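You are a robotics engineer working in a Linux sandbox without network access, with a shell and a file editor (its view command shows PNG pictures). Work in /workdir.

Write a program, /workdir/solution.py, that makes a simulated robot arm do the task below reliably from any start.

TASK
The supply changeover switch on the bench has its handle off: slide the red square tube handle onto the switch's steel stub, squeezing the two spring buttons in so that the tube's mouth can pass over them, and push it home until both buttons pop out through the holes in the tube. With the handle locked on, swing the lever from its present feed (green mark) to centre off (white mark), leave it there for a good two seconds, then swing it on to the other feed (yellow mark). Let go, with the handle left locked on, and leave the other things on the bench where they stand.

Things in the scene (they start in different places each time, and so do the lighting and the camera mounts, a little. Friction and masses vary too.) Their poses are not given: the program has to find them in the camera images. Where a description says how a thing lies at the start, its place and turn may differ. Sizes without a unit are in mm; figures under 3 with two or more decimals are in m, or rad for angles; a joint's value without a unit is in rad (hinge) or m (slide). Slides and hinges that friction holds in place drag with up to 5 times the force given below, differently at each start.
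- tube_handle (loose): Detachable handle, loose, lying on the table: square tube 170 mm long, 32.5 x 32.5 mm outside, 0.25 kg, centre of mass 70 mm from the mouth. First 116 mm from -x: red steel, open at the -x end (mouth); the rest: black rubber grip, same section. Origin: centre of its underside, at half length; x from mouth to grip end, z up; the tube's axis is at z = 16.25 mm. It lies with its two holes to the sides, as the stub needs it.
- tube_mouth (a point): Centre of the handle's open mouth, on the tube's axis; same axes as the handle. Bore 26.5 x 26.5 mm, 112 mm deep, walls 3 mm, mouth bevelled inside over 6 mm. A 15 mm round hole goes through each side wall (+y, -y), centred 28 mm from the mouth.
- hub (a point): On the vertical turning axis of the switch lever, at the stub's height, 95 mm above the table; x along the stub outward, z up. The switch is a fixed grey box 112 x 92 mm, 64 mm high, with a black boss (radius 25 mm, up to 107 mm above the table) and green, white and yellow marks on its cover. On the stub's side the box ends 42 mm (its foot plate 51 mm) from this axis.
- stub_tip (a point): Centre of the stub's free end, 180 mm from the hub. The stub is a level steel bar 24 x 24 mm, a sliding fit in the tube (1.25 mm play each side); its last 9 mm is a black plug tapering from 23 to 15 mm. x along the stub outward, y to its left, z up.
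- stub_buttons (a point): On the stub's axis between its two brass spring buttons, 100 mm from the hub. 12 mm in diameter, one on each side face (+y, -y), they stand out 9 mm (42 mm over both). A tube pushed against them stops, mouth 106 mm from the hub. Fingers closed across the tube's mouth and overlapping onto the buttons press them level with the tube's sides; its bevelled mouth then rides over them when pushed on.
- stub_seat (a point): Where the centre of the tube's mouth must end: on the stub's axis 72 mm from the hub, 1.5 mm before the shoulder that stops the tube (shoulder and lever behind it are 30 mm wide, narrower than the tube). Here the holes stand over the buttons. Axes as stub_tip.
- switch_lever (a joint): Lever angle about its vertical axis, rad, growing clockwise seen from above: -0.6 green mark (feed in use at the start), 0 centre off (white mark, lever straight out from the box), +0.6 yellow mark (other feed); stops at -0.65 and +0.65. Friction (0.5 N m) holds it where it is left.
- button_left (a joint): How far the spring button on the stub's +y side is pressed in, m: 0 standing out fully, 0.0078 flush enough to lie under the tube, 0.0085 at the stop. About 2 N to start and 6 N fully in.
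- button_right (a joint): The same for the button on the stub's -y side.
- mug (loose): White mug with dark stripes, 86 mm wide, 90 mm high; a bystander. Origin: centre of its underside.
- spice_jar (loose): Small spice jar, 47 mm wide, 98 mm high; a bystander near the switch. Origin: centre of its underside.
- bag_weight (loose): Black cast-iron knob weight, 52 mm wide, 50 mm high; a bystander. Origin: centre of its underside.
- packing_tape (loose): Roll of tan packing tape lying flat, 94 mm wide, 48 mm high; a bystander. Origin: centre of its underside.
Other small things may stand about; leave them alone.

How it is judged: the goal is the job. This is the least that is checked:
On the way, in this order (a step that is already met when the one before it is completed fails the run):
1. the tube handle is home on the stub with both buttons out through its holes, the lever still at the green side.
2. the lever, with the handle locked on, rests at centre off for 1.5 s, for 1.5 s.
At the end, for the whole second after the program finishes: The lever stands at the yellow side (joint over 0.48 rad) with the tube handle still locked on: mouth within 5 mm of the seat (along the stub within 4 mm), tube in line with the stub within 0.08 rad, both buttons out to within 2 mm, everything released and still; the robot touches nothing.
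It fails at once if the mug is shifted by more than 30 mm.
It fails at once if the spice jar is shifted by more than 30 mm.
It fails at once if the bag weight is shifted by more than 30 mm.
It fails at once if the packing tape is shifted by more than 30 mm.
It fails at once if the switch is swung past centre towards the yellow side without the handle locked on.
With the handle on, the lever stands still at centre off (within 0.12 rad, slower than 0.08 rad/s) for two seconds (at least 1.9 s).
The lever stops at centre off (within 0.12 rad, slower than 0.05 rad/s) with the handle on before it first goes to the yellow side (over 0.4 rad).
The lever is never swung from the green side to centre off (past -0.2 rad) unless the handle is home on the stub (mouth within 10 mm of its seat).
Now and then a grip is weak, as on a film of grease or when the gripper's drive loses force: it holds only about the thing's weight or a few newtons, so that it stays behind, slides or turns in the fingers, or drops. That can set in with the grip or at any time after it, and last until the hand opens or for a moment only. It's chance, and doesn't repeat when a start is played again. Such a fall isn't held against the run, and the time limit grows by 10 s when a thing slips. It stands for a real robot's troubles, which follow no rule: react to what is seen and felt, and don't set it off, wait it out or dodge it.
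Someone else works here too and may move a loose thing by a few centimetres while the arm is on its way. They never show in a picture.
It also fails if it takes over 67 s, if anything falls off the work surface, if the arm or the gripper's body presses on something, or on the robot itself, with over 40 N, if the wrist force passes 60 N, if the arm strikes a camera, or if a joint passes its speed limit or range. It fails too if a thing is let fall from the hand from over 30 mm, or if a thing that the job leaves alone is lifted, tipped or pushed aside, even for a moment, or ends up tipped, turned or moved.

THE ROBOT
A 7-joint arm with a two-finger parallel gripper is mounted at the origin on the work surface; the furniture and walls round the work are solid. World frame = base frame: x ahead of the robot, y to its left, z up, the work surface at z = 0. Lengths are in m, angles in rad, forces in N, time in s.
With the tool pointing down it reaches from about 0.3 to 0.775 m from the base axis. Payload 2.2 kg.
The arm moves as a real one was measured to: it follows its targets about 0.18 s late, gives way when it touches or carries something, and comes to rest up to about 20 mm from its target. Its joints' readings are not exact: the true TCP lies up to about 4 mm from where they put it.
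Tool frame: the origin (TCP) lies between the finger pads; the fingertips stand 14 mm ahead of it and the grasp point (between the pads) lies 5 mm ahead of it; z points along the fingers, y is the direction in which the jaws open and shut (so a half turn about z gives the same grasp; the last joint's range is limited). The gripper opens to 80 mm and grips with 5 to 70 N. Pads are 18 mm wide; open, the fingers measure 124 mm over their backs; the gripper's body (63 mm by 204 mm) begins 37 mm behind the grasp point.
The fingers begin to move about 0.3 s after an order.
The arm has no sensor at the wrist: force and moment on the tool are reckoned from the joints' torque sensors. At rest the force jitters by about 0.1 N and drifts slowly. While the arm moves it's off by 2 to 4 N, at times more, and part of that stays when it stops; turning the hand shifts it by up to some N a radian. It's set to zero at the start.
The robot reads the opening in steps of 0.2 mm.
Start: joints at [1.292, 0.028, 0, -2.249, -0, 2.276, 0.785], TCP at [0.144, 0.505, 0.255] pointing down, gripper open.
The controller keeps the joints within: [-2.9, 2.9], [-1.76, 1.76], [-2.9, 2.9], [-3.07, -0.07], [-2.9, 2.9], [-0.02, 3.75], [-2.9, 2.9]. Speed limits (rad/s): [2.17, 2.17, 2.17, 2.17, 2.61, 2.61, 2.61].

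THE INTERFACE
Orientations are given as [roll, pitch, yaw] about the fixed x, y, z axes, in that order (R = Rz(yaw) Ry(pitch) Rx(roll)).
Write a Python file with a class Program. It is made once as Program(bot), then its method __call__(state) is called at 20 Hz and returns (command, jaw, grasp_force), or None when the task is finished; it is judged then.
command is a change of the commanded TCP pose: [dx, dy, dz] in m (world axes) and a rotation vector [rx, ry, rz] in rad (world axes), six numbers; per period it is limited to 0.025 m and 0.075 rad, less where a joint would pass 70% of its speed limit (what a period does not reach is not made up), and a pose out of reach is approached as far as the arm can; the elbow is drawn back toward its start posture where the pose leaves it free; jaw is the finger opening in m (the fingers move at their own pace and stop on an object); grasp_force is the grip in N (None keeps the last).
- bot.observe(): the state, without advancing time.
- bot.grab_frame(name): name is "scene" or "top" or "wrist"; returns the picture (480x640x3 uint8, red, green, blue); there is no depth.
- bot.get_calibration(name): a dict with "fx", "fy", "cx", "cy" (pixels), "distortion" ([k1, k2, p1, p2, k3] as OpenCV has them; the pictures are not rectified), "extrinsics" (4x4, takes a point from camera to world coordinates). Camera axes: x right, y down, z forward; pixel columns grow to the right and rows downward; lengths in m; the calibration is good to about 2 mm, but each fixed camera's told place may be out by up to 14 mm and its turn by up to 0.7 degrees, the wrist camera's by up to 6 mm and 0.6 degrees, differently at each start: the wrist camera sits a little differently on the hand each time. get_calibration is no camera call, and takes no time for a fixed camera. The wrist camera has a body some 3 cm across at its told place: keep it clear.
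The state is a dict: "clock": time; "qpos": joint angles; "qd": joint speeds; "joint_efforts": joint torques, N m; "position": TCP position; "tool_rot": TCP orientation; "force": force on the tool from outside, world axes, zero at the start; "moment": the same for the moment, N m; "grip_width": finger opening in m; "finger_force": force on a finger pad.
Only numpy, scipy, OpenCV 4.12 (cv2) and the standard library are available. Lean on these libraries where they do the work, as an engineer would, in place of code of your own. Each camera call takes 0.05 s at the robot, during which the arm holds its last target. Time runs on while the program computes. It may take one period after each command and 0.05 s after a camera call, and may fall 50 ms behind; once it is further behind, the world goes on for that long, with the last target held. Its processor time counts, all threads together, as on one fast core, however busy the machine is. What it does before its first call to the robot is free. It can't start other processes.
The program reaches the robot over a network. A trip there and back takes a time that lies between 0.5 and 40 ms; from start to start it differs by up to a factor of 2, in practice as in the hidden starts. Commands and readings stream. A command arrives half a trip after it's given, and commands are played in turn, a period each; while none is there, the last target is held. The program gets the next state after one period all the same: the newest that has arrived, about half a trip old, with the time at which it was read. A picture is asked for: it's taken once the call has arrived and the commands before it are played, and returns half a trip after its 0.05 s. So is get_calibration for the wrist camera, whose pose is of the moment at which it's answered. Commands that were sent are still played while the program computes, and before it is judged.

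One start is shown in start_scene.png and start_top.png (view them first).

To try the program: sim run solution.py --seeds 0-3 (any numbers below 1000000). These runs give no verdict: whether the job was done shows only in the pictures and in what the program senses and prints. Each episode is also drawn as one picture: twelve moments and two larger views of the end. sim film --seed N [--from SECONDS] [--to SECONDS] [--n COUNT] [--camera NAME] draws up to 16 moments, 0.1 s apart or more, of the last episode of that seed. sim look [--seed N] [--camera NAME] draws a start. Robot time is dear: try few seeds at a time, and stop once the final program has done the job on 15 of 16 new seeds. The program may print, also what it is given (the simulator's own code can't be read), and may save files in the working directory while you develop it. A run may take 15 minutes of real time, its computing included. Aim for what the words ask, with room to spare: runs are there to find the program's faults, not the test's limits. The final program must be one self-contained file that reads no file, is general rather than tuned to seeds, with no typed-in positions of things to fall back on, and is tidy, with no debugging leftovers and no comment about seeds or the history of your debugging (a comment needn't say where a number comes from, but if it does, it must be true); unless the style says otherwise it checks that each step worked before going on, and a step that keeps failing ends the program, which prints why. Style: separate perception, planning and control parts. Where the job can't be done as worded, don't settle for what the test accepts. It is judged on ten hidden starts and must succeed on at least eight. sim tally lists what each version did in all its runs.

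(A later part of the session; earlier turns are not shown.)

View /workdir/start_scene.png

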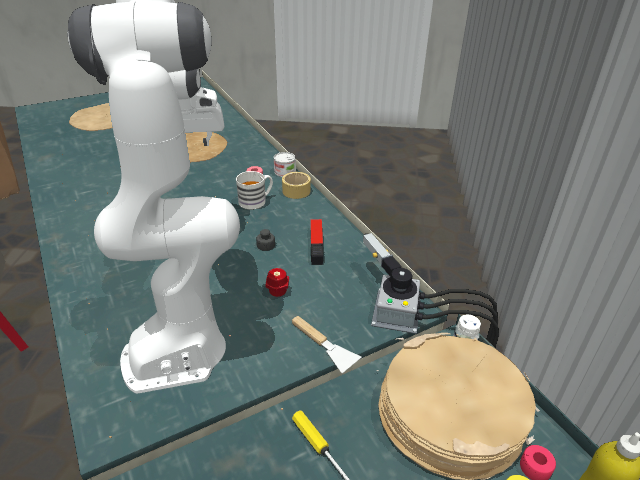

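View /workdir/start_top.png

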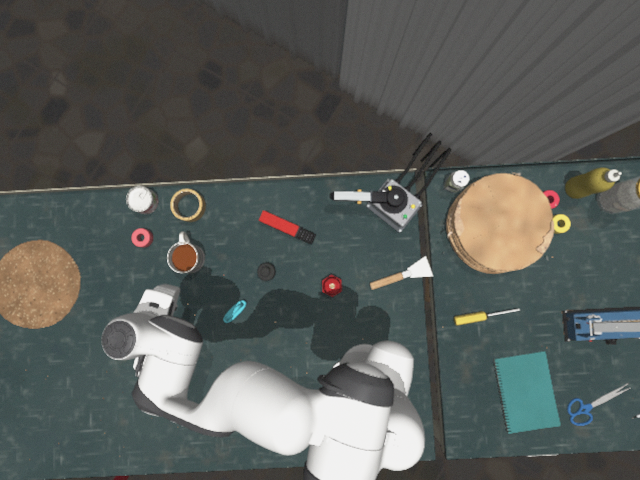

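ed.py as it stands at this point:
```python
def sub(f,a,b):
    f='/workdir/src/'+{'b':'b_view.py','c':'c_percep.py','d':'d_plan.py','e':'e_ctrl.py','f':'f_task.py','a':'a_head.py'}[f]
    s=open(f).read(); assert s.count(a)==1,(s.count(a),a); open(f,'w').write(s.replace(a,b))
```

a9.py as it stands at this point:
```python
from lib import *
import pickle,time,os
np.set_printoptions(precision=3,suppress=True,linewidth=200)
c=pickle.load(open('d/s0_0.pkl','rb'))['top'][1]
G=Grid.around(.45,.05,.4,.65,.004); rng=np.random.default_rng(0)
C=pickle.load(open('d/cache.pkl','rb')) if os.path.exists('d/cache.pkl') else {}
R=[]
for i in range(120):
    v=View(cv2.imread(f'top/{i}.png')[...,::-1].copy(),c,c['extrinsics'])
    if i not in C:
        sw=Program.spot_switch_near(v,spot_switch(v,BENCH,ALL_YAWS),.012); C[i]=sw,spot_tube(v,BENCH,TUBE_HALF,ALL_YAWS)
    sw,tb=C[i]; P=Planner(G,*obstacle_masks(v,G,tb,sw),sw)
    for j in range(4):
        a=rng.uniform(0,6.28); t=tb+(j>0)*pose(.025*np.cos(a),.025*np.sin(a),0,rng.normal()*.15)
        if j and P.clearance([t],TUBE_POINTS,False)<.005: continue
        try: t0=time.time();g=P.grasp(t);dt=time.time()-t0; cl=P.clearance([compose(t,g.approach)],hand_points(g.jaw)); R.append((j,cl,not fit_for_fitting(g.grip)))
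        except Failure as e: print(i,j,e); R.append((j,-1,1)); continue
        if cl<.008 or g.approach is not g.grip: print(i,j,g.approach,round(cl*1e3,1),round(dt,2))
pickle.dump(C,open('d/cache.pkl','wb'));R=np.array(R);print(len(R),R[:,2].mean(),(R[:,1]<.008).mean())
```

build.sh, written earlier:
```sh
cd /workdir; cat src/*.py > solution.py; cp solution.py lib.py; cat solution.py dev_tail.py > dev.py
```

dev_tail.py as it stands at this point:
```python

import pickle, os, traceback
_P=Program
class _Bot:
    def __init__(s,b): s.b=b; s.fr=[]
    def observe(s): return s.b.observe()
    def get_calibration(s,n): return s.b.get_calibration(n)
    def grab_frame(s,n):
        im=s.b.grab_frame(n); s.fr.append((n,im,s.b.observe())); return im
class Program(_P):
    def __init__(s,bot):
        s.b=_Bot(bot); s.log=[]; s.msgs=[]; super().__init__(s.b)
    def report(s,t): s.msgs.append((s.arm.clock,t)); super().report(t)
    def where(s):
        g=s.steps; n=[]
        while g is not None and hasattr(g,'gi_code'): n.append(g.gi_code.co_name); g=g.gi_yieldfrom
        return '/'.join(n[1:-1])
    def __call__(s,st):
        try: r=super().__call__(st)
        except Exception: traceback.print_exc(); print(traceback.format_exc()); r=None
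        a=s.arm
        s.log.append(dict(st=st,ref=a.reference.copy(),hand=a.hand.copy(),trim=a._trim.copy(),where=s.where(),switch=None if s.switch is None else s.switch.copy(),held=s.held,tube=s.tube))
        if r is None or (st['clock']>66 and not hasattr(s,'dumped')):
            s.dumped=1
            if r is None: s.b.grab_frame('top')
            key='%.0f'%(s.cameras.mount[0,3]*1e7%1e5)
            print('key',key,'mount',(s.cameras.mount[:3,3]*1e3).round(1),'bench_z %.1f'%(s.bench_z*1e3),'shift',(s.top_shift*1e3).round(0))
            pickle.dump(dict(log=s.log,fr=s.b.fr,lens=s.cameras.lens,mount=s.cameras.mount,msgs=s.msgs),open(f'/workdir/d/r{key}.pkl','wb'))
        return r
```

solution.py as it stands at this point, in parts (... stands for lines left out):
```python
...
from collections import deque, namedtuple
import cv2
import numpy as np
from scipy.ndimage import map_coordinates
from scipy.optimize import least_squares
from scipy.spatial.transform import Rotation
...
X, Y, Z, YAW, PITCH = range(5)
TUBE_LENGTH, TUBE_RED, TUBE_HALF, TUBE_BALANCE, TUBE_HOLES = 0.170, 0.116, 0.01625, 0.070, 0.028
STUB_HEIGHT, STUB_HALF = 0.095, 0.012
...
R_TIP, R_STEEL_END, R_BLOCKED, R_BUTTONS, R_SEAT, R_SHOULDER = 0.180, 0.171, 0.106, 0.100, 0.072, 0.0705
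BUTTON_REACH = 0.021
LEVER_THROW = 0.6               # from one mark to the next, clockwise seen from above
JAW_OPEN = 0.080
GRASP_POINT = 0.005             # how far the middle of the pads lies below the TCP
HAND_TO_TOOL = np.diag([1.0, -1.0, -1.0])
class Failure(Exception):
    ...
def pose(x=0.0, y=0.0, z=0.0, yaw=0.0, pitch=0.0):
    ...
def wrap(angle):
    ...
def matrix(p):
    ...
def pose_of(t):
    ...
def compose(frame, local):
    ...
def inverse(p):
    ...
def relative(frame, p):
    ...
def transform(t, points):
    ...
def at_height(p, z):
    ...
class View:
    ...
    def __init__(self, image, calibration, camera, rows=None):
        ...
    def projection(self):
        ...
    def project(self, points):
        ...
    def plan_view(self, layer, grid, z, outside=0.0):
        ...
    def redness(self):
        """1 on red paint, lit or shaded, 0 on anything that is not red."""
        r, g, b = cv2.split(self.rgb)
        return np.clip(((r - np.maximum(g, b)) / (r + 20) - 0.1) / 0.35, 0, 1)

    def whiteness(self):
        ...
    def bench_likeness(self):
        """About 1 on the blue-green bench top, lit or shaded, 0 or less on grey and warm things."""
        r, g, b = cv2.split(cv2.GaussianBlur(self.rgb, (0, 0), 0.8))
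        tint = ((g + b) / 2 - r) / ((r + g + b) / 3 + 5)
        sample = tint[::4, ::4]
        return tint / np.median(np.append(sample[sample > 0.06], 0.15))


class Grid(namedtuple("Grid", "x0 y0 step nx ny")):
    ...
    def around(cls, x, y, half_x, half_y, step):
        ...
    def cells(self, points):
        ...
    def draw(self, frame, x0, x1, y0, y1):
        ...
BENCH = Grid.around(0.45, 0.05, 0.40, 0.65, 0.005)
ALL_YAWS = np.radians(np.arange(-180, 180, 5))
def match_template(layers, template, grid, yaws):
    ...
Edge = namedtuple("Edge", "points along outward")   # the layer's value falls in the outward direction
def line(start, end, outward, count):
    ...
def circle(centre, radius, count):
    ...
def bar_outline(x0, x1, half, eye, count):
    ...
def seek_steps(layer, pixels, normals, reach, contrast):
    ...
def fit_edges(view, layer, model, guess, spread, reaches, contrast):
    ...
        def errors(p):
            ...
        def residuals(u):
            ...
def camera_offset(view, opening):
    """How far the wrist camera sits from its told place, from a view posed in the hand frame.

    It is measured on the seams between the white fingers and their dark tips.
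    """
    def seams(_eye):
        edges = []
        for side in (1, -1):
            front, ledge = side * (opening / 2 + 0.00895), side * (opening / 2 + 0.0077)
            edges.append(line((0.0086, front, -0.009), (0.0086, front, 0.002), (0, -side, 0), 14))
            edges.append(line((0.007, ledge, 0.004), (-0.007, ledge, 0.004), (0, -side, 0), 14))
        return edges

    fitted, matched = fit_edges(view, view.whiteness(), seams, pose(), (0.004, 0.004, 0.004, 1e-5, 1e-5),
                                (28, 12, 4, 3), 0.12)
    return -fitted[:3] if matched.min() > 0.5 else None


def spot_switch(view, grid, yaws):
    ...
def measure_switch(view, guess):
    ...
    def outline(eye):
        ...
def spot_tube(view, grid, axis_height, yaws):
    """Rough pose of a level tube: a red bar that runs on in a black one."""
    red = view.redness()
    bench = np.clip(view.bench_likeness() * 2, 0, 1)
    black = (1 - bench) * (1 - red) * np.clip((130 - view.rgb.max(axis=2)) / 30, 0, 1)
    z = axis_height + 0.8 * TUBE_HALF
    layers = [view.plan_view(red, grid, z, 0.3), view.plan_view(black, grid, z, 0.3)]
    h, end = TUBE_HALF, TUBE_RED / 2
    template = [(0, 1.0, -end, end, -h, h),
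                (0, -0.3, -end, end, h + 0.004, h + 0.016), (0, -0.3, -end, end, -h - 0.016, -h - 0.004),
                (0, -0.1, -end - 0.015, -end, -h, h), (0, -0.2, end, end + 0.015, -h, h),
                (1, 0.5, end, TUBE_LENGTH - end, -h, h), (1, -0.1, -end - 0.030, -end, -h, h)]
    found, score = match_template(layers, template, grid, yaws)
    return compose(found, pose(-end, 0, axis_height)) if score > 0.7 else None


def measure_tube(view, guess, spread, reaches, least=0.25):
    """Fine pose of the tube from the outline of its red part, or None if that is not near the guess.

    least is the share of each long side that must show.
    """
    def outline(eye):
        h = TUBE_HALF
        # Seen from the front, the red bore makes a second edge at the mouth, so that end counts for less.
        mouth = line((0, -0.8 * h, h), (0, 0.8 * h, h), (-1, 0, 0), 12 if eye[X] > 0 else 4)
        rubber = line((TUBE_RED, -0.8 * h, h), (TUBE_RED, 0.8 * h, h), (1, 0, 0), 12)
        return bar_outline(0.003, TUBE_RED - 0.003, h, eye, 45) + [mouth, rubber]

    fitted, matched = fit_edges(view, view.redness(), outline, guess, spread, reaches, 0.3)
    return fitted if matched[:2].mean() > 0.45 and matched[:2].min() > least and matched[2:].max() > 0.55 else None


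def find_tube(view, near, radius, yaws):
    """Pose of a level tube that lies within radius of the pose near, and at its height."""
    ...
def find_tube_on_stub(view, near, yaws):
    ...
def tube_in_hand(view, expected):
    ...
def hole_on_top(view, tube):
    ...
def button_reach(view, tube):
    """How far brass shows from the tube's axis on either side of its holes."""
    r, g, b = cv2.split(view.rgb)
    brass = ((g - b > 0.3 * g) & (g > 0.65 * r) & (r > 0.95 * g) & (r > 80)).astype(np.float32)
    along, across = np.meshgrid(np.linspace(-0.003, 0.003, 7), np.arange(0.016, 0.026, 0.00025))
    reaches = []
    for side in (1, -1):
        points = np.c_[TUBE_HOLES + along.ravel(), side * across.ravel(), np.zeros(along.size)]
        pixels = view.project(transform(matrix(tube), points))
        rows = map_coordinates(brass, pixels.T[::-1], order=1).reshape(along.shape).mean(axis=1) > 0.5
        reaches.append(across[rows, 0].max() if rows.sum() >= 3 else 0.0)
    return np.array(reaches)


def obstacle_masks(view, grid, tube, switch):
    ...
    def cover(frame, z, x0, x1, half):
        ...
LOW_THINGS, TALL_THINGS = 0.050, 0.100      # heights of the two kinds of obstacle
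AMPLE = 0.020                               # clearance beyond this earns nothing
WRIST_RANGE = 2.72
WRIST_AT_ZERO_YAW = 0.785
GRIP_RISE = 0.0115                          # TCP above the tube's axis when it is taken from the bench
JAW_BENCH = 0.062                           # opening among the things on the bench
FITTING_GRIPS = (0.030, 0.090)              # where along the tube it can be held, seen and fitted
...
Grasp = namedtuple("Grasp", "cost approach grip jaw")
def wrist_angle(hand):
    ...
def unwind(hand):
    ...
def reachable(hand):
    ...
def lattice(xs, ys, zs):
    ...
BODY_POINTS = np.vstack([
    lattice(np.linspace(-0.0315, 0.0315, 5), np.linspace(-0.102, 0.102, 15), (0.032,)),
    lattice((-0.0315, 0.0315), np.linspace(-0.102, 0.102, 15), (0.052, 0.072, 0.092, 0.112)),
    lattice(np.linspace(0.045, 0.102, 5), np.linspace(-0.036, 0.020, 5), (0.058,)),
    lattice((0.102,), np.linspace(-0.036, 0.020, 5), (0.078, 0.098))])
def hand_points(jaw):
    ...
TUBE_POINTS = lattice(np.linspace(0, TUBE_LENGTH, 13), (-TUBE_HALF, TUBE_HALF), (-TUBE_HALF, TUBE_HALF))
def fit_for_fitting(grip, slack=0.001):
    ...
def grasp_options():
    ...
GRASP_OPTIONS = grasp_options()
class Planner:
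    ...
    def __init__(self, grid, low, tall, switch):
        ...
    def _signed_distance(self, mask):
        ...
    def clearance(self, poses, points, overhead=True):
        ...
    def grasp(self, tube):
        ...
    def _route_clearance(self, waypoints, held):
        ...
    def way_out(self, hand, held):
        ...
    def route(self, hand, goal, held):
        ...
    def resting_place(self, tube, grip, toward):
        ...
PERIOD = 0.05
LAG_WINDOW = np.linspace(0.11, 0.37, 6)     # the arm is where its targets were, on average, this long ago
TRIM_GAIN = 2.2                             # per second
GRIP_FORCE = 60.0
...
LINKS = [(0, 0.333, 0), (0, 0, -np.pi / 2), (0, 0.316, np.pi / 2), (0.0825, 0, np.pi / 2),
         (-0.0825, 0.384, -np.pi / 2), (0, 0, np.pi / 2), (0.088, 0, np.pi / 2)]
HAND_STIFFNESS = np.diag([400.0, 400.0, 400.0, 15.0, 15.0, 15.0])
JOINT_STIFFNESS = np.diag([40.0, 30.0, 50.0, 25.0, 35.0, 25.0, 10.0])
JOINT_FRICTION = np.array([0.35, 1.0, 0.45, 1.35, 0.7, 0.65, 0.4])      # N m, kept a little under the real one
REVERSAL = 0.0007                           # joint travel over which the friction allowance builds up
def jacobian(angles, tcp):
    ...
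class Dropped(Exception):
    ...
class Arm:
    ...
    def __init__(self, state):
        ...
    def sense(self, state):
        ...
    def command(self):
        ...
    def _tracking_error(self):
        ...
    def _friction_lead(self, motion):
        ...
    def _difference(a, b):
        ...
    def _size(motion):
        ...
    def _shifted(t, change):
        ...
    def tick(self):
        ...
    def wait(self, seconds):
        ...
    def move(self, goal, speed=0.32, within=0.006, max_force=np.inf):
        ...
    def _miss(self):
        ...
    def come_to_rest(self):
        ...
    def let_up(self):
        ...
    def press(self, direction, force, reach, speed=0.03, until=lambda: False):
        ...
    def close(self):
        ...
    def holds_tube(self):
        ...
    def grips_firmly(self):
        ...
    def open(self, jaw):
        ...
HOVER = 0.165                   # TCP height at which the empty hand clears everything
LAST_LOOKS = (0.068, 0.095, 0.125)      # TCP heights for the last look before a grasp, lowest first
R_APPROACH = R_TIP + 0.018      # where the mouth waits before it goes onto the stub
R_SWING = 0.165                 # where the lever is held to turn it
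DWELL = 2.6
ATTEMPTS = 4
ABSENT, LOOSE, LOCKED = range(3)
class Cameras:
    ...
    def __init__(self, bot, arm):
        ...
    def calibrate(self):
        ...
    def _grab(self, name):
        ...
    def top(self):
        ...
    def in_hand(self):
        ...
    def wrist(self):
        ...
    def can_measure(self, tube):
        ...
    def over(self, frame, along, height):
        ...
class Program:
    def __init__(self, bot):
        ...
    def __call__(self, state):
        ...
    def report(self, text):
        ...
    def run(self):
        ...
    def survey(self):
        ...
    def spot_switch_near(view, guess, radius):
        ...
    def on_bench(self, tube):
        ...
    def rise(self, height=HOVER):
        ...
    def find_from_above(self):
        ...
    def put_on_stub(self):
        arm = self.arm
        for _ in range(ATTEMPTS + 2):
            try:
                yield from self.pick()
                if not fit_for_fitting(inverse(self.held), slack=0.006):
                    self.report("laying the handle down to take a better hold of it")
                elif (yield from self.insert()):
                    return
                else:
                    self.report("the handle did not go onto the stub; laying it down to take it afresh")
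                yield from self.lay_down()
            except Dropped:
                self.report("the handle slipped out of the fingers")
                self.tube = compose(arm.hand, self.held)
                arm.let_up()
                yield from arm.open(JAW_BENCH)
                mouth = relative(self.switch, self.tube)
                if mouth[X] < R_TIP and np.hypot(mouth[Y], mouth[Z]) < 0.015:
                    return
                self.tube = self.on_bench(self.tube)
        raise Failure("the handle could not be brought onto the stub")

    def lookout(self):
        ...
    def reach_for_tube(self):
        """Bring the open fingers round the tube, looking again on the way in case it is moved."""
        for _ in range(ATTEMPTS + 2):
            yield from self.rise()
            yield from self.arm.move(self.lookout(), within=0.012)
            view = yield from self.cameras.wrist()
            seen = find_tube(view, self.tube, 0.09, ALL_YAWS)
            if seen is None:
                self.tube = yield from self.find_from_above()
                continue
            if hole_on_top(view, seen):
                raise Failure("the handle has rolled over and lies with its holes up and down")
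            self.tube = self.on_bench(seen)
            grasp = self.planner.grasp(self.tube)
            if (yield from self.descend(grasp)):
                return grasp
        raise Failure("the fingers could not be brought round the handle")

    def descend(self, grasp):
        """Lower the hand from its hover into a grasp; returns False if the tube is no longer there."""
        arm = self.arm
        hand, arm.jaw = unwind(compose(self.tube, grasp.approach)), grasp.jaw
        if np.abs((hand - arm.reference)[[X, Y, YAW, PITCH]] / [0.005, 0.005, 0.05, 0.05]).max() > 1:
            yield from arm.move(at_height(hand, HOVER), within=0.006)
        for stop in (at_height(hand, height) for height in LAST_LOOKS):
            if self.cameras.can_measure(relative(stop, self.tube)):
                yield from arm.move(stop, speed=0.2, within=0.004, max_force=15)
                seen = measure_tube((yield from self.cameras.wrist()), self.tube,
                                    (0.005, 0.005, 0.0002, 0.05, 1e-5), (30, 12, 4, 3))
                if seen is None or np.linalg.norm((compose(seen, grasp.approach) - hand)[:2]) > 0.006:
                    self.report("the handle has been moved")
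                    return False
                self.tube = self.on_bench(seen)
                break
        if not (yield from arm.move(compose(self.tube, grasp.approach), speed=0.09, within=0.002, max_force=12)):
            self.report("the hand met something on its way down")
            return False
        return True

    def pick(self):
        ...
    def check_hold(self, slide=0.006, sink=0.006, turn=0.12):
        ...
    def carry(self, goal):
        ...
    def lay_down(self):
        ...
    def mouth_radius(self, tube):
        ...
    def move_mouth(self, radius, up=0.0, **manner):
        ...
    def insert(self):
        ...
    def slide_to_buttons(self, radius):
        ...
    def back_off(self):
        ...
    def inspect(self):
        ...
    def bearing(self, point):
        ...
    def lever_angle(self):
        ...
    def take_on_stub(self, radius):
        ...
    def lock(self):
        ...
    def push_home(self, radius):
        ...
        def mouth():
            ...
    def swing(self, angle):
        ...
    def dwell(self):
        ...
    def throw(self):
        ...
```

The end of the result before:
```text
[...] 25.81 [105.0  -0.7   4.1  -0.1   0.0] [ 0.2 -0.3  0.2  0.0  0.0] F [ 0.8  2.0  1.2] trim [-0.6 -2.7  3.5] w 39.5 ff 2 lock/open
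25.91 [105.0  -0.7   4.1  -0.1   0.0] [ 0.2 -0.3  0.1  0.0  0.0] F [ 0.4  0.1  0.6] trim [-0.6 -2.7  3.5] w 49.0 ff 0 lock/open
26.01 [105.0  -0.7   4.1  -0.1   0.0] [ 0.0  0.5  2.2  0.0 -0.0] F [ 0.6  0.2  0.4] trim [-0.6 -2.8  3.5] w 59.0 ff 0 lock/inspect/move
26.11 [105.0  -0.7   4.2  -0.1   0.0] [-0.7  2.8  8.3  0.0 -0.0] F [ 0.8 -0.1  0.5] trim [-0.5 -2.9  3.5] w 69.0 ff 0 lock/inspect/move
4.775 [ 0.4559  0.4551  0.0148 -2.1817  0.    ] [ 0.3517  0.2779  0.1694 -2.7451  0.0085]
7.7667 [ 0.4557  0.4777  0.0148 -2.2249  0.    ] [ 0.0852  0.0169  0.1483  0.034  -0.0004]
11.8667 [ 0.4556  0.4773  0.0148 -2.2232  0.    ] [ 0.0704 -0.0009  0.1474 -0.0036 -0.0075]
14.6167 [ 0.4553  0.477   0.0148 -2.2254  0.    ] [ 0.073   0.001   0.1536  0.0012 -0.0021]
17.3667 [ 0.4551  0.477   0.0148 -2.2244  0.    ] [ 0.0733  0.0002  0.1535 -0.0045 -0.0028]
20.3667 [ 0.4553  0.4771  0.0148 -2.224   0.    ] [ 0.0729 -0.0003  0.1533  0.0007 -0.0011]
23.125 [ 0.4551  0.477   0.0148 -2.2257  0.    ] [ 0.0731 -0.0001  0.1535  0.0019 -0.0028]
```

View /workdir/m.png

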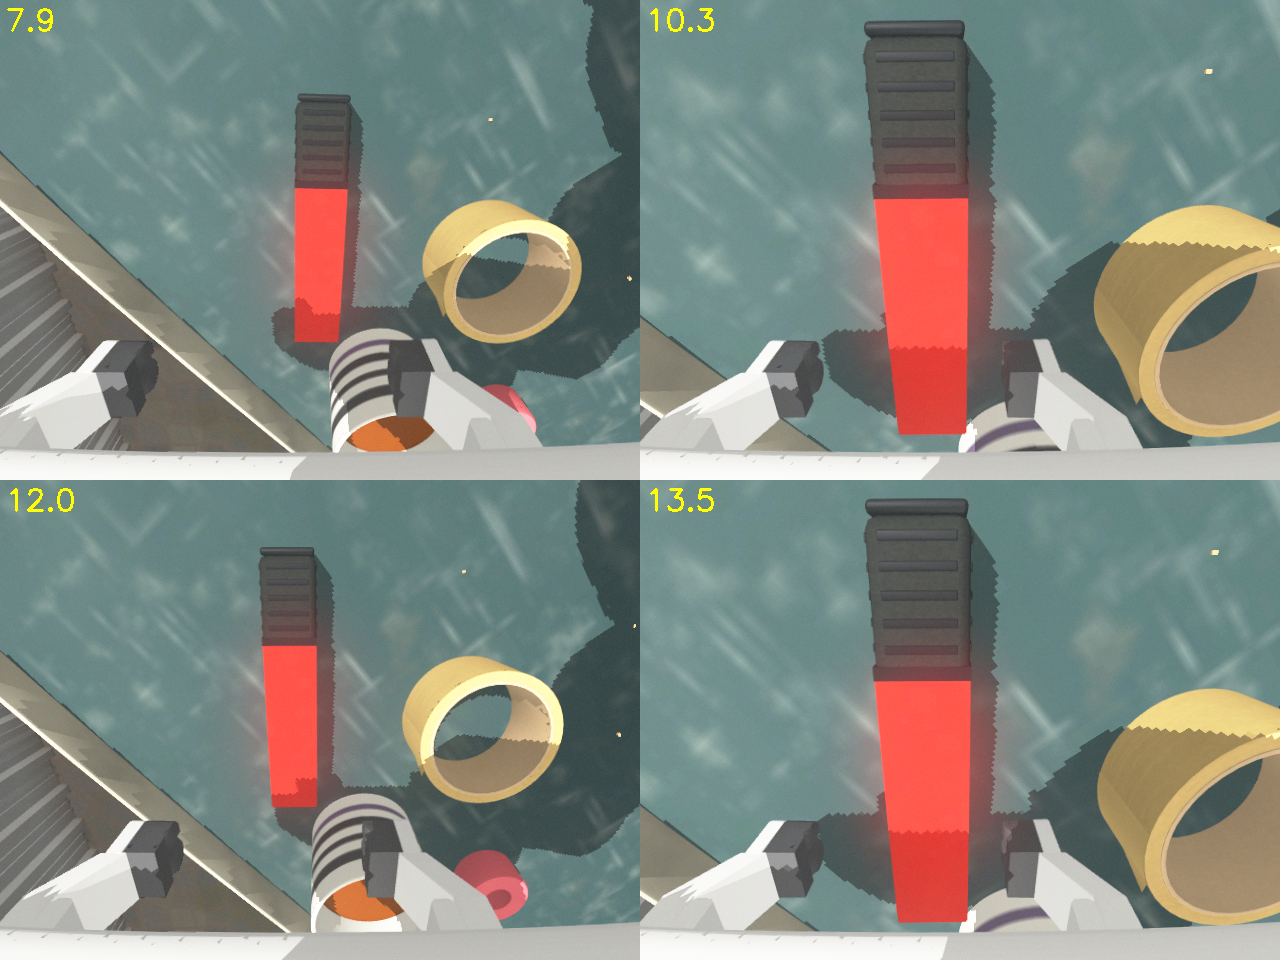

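```bash
cd /workdir; python3 - <<'E'
from ed import sub
sub('b','''        """1 on red paint, lit or shaded, 0 on anything that is not red."""
        r, g, b = cv2.split(self.rgb)
        return np.clip(((r - np.maximum(g, b)) / (r + 20) - 0.1) / 0.35, 0, 1)
''','''        """About 1 on lit red paint, somewhat less in shade, 0 or less on grey things and the bench."""
        r, g, b = cv2.split(self.rgb)
        return (r - np.maximum(g, b)) / np.sqrt(r + 20) / 10
''')
sub('c','    red = view.redness()\n','    red = np.clip((view.redness() - 0.25) / 0.3, 0, 1)\n')
sub('c','spread, reaches, 0.3)','spread, reaches, 0.2)')
sub('f','''        for _ in range(ATTEMPTS + 2):
            yield from self.rise()''','''        for attempt in range(ATTEMPTS + 2):
            yield from self.rise()''')
sub('f','''            self.tube = self.on_bench(seen)
            grasp = self.planner.grasp(self.tube)
            if (yield from self.descend(grasp)):''','''            confirmed = attempt > 0 and np.linalg.norm((seen - self.tube)[:2]) < 0.003
            self.tube = self.on_bench(seen)
            grasp = self.planner.grasp(self.tube)
            if (yield from self.descend(grasp, () if confirmed else LAST_LOOKS)):''')
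sub('f','def descend(self, grasp):','def descend(self, grasp, look_heights):')
sub('f','for height in LAST_LOOKS)','for height in look_heights)')
s=open('dev_tail.py').read()
s=s.replace("_P=Program\n",'''_P=Program
CALLS=[];_depth=[0]
def _rec(f):
    def g(view,*a,**k):
        import copy
        a0=copy.deepcopy(a);_depth[0]+=1
        r=f(view,*a,**k);_depth[0]-=1
        if _depth[0]==0: CALLS.append((f.__name__,view.rgb.astype(np.uint8),view.k,view.camera.copy(),a0,k,copy.deepcopy(r)))
        return r
    return g
for _n in 'camera_offset spot_switch measure_switch spot_tube measure_tube find_tube find_tube_on_stub tube_in_hand hole_on_top button_reach'.split(): globals()[_n]=_rec(globals()[_n])
''').replace("msgs=s.msgs)","msgs=s.msgs,calls=[c if not isinstance(c[4][0] if c[4] else 0,Grid) else (*c[:4],(tuple(c[4][0]),)+c[4][1:],*c[5:]) for c in CALLS])")
open('dev_tail.py','w').write(s)
E
sh build.sh; mkdir -p old; mv d/r* old/; for s in 206 20 23 25; do sim run dev.py --seeds $s > o$s.txt & done; wait; cat o206.txt o20.txt o23.txt o25.txt | grep -v drawn
```

```text
seed 206: ran (48.73 s, 1.13 s of it while the program computed)
  peaks (forces smoothed over 0.04 s; joint_speed as a share of its limit): {'wrist_N': 10.31, 'joint_speed': 0.39}; upsets: ['tube_handle was moved 22 mm at 6.9 s']
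  printed:
     25.0 s  mouth 107.2 mm from the hub, lever at -0.60 rad, brass out to 0.0 and 0.0 mm
     29.7 s  mouth 107.5 mm from the hub, lever at -0.60 rad, brass out to 0.0 and 0.0 mm
     35.7 s  mouth 72.2 mm from the hub, lever at -0.61 rad, brass out to 21.0 and 21.5 mm
     43.2 s  rested at centre off (-0.00 rad)
     47.3 s  mouth 73.2 mm from the hub, lever at +0.59 rad, brass out to 20.5 and 21.8 mm
     47.3 s  done: lever at the yellow mark, handle locked on
    key 87551 mount [ 78.8 -15.7  79.8] bench_z -1.4 shift [ 8. -2.  0.]
1 run
seed 20: ran (52.72 s, 1.38 s of it while the program computed)
  peaks (forces smoothed over 0.04 s; joint_speed as a share of its limit): {'wrist_N': 9.61, 'joint_speed': 0.49}; upsets: ['tube_handle was moved 26 mm at 2.1 s']
  printed:
     11.4 s  laying the handle down to take a better hold of it
     33.8 s  mouth 107.1 mm from the hub, lever at -0.60 rad, brass out to 0.0 and 0.0 mm
     39.7 s  mouth 72.4 mm from the hub, lever at -0.61 rad, brass out to 21.0 and 21.5 mm
     47.2 s  rested at centre off (-0.00 rad)
     51.3 s  mouth 73.2 mm from the hub, lever at +0.58 rad, brass out to 20.3 and 22.3 mm
     51.3 s  done: lever at the yellow mark, handle locked on
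    key 99123 mount [ 79.9 -15.   75.2] bench_z -1.8 shift [ 5. 10.  0.]
1 run
seed 23: ran (39.99 s, 1.23 s of it while the program computed)
  peaks (forces smoothed over 0.04 s; joint_speed as a share of its limit): {'wrist_N': 9.58, 'joint_speed': 0.42}; upsets: ['tube_handle was moved 27 mm at 1.9 s']
  printed:
     21.2 s  mouth 106.5 mm from the hub, lever at -0.60 rad, brass out to 0.0 and 0.0 mm
     27.0 s  mouth 72.1 mm from the hub, lever at -0.61 rad, brass out to 21.5 and 21.0 mm
     34.4 s  rested at centre off (-0.00 rad)
     38.5 s  mouth 73.2 mm from the hub, lever at +0.58 rad, brass out to 20.5 and 21.8 mm
     38.5 s  done: lever at the yellow mark, handle locked on
    key 11235 mount [ 81.1 -14.9  72.7] bench_z -1.9 shift [2. 5. 0.]
1 run
seed 25: ran (41.4 s, 1.16 s of it while the program computed)
  peaks (forces smoothed over 0.04 s; joint_speed as a share of its limit): {'wrist_N': 10.8, 'joint_speed': 0.46}
  printed:
     22.6 s  mouth 107.2 mm from the hub, lever at -0.60 rad, brass out to 0.0 and 0.0 mm
     28.5 s  mouth 72.5 mm from the hub, lever at -0.61 rad, brass out to 20.5 and 21.8 mm
     36.0 s  rested at centre off (-0.00 rad)
     40.0 s  mouth 73.1 mm from the hub, lever at +0.59 rad, brass out to 20.5 and 21.8 mm
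     40.0 s  done: lever at the yellow mark, handle locked on
    key 34251 mount [ 83.4 -18.8  76.4] bench_z -2.0 shift [13.  0.  0.]
1 run
```

```bash
cd /workdir; cat > stress.py <<'E'
import lib,pickle,glob,collections,sys
from lib import *
np.set_printoptions(precision=1,suppress=True,linewidth=220)
rng=np.random.default_rng(0)
def bloom(a,k,s=18): return a+k*cv2.GaussianBlur(np.maximum(a-170,0),(0,0),s)
A=dict(none=lambda a:a,bloom=lambda a:bloom(a,.9),wide=lambda a:bloom(a,1.2,45),bright=lambda a:bloom(a*1.3,.3),dim=lambda a:a*.65,warm=lambda a:a*[1.07,1,.9],cool=lambda a:a*[.92,1,1.1],
 noise=lambda a:a+rng.normal(0,5,a.shape),blur=lambda a:cv2.GaussianBlur(a,(0,0),1.3),haze=lambda a:a*.85+30)
bad=collections.Counter();n=0
for f in glob.glob('d/r*.pkl'):
  for name,rgb,k,cam,a,kw,r in pickle.load(open(f,'rb'))['calls']:
    if name.startswith('spot'): a=(Grid(*a[0]),)+a[1:]
    n+=1
    for an,g in A.items():
        v=View.__new__(View);v.k=k;v.camera=cam;v.rgb=np.clip(g(rgb.astype(np.float32)),0,255).round().astype(np.float32)
        o=getattr(lib,name)(v,*a,**kw)
        if (o is None)!=(r is None): e='None' if o is None else 'found'
        elif o is None: continue
        elif name=='hole_on_top': e='hole' if o!=r else None
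        elif name=='button_reach':
            ok=lambda b:b.min()>.01825 and b.sum()>.040
            e=(o*1e3,r*1e3) if ok(o)!=ok(r) else None
        else:
            d=o-r
            if len(d)>3: d[3:]=wrap(d[3:])*.1
            e=d*1e3 if np.abs(d).max()>(.012 if name.startswith('spot') else .002) else None
        if e is not None: print(f,name,rgb.shape[0],an,e);bad[name,an]+=1
print(n,bad)
E
python3 stress.py; python3 - <<'E'
from lib import *
import pickle,glob
for f in glob.glob('d/r*.pkl'):
  for name,rgb,k,cam,a,kw,r in pickle.load(open(f,'rb'))['calls']:
    if name=='measure_switch':
        v=View.__new__(View);v.k=k;v.camera=cam;v.rgb=rgb.astype(np.float32)
        G=Grid.around(r[0],r[1],.05,.05,.0005);R,Gr,B=[v.plan_view(np.ascontiguousarray(v.rgb[...,i]),G,.065+r[2]-.095) for i in range(3)]
        yy,xx=np.mgrid[:G.ny,:G.nx];x=xx*G.step-.05;y=yy*G.step-.05;ang=wrap(np.arctan2(y,x)-r[3]);rad=np.hypot(x,y)
        m=(Gr-B>.45*Gr)&(R>70)&(rad>.02)&(rad<.042)&(abs(ang+1.2)<.5);print(f,'yellow mark bearing %.3f'%ang[m].mean(),m.sum())
E
```

```text
d/r87551.pkl camera_offset 480 bright None
d/r87551.pkl camera_offset 480 dim None
d/r87551.pkl camera_offset 480 blur None
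d/r87551.pkl tube_in_hand 433 bright None
d/r99123.pkl spot_tube 480 cool [ -15.1 -109.2    0.  -314.2    0. ]
d/r99123.pkl button_reach 463 bloom (array([21.,  0.]), array([21. , 21.5]))
d/r99123.pkl button_reach 463 wide (array([21.,  0.]), array([21. , 21.5]))
d/r99123.pkl button_reach 463 bright (array([20.3, 19.5]), array([20.3, 22.3]))
d/r34251.pkl button_reach 469 bright (array([20.5, 19. ]), array([20.5, 21.8]))
d/r34251.pkl button_reach 469 cool (array([20.5,  0. ]), array([20.5, 21.8]))
d/r34251.pkl button_reach 469 bright (array([20.5,  0. ]), array([20.5, 21.8]))
82 Counter({('button_reach', 'bright'): 3, ('camera_offset', 'bright'): 1, ('camera_offset', 'dim'): 1, ('camera_offset', 'blur'): 1, ('tube_in_hand', 'bright'): 1, ('spot_tube', 'cool'): 1, ('button_reach', 'bloom'): 1, ('button_reach', 'wide'): 1, ('button_reach', 'cool'): 1})
d/r87551.pkl yellow mark bearing -1.185 77
d/r99123.pkl yellow mark bearing -1.341 511
d/r34251.pkl yellow mark bearing -1.273 521
d/r11235.pkl yellow mark bearing -1.314 545
```

```bash
cd /workdir; python3 - <<'E'
from lib import *
import pickle,glob
np.set_printoptions(precision=2,suppress=True)
O=[];F=[]
for f in glob.glob('d/r*.pkl'):
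  D=pickle.load(open(f,'rb'));C=D['calls'];sw=[c for c in C if c[0]=='measure_switch'][0][6];row=[]
  swf=D['log'][-1]['switch']
  for c,yaw in (([c for c in C if c[0]=='measure_switch'][0],sw[3]),([c for c in C if c[0]=='button_reach'][-1],swf[3])):
    v=View.__new__(View);v.k=c[2];v.camera=np.linalg.inv(matrix(pose(sw[0],sw[1],sw[2]-.095,sw[3]-.6)))@c[3];v.rgb=c[1].astype(np.float32)
    G=Grid.around(0,0,.06,.06,.0003);im=np.ascontiguousarray(v.plan_view(v.rgb,G,.068)[...,::-1]).astype(np.uint8)
    for a in (-.6,0,.6): cv2.line(im,(200,200),(int(200+190*np.cos(a)),int(200+190*np.sin(a))),(255,0,255))
    row.append(im[:400,:400])
  O.append(np.vstack(row))
  c=[c for c in C if c[0]=='camera_offset'][0];F.append(cv2.resize(c[1][300:460,60:500,::-1],(400,145)))
cv2.imwrite('m.png',np.vstack([np.hstack(O),np.hstack(F)]))
D=pickle.load(open('d/r87551.pkl','rb'));c=[c for c in D['calls'] if c[0]=='camera_offset'][0];cv2.imwrite('m2.png',cv2.resize(c[1][300:480,40:540,::-1],None,fx=3,fy=3))
E
```

View /workdir/m.png

View /workdir/m2.png

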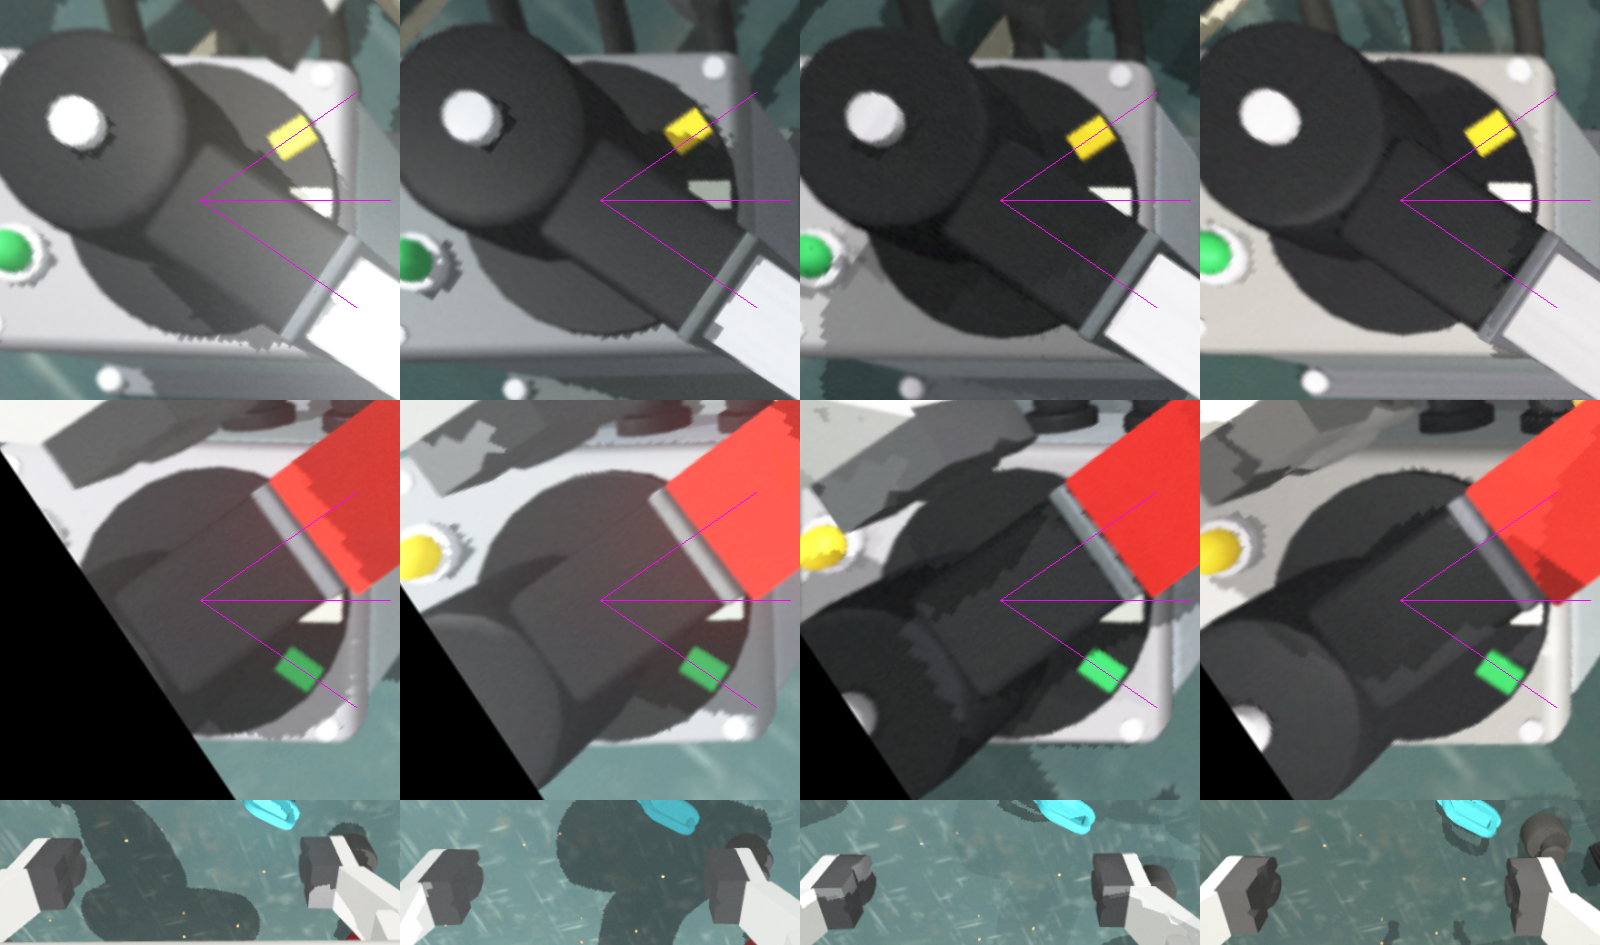

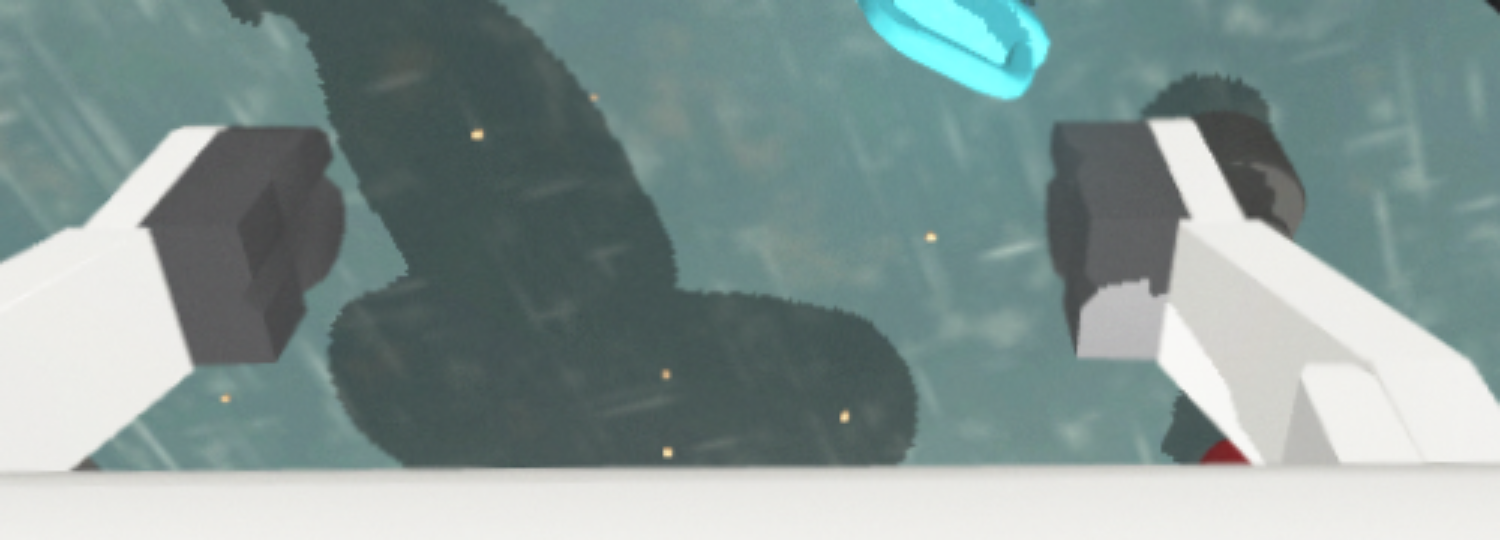

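```bash
cd /workdir; python3 - <<'E'
from ed import sub
sub('c','return -fitted[:3] if matched.min() > 0.5 else None','return -fitted[:3] if np.sort(matched)[1] > 0.6 else None     # a glint may wash out one seam')
sub('c','spread, reaches, 0.2)','spread, reaches, 0.12)')
sub('c','(g - b > 0.3 * g) & (g > 0.65 * r)','(g - b > 0.15 * g) & (g > 0.65 * r)')
sub('b','''        return tint / np.median(np.append(sample[sample > 0.06], 0.15))''','''        bench = np.median(np.append(sample[sample > 0.06], 0.15))
        return 1 + (tint - bench) / min(bench, 0.22)''')
E
sh build.sh; mkdir -p wr; for s in $(seq 300 379); do f=$(sim look --seed $s --camera wrist | awk '{print $2}'); mv $f wr/$s.png; done; python3 stress.py; rm d/cache.pkl; python3 a9.py | tail -1; python3 - <<'E'
from lib import *
import pickle,glob
np.set_printoptions(precision=1,suppress=True)
D=pickle.load(open('d/r87551.pkl','rb'));c=[c for c in D['calls'] if c[0]=='camera_offset'][0];R=[]
for f in sorted(glob.glob('wr/*.png')):
    o=camera_offset(View(cv2.imread(f)[...,::-1].copy(),D['lens'],c[3]),.08)
    if o is None or np.linalg.norm(o)>.0065: print(f,None if o is None else o*1e3)
    if o is not None: R.append(o*1e3)
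R=np.array(R);print(R.mean(0),R.std(0),np.linalg.norm(R,axis=1).max())
E
```

```text
d/r99123.pkl spot_tube 480 cool [ -15.1 -109.2    0.  -314.2    0. ]
d/r99123.pkl button_reach 463 bloom (array([21.,  0.]), array([21. , 21.5]))
d/r99123.pkl button_reach 463 wide (array([21.,  0.]), array([21. , 21.5]))
d/r34251.pkl button_reach 469 cool (array([20.5,  0. ]), array([20.5, 21.8]))
82 Counter({('spot_tube', 'cool'): 1, ('button_reach', 'bloom'): 1, ('button_reach', 'wide'): 1, ('button_reach', 'cool'): 1})
454 0.28193832599118945 0.022026431718061675
wr/307.png [-3.3  6.2  0.8]
wr/308.png [-5.8 -3.5 -0.8]
wr/313.png [-5.7 -0.2 -3.6]
wr/316.png [-5.9  0.9 -3.4]
wr/321.png [-2.9 -5.7 -2.5]
wr/341.png [-5.5  3.9 -2.2]
wr/351.png [-6.   1.5 -2.9]
wr/354.png None
[-1.1  0.4 -1.1] [2.9 2.5 2.2] 7.11075240367947
```

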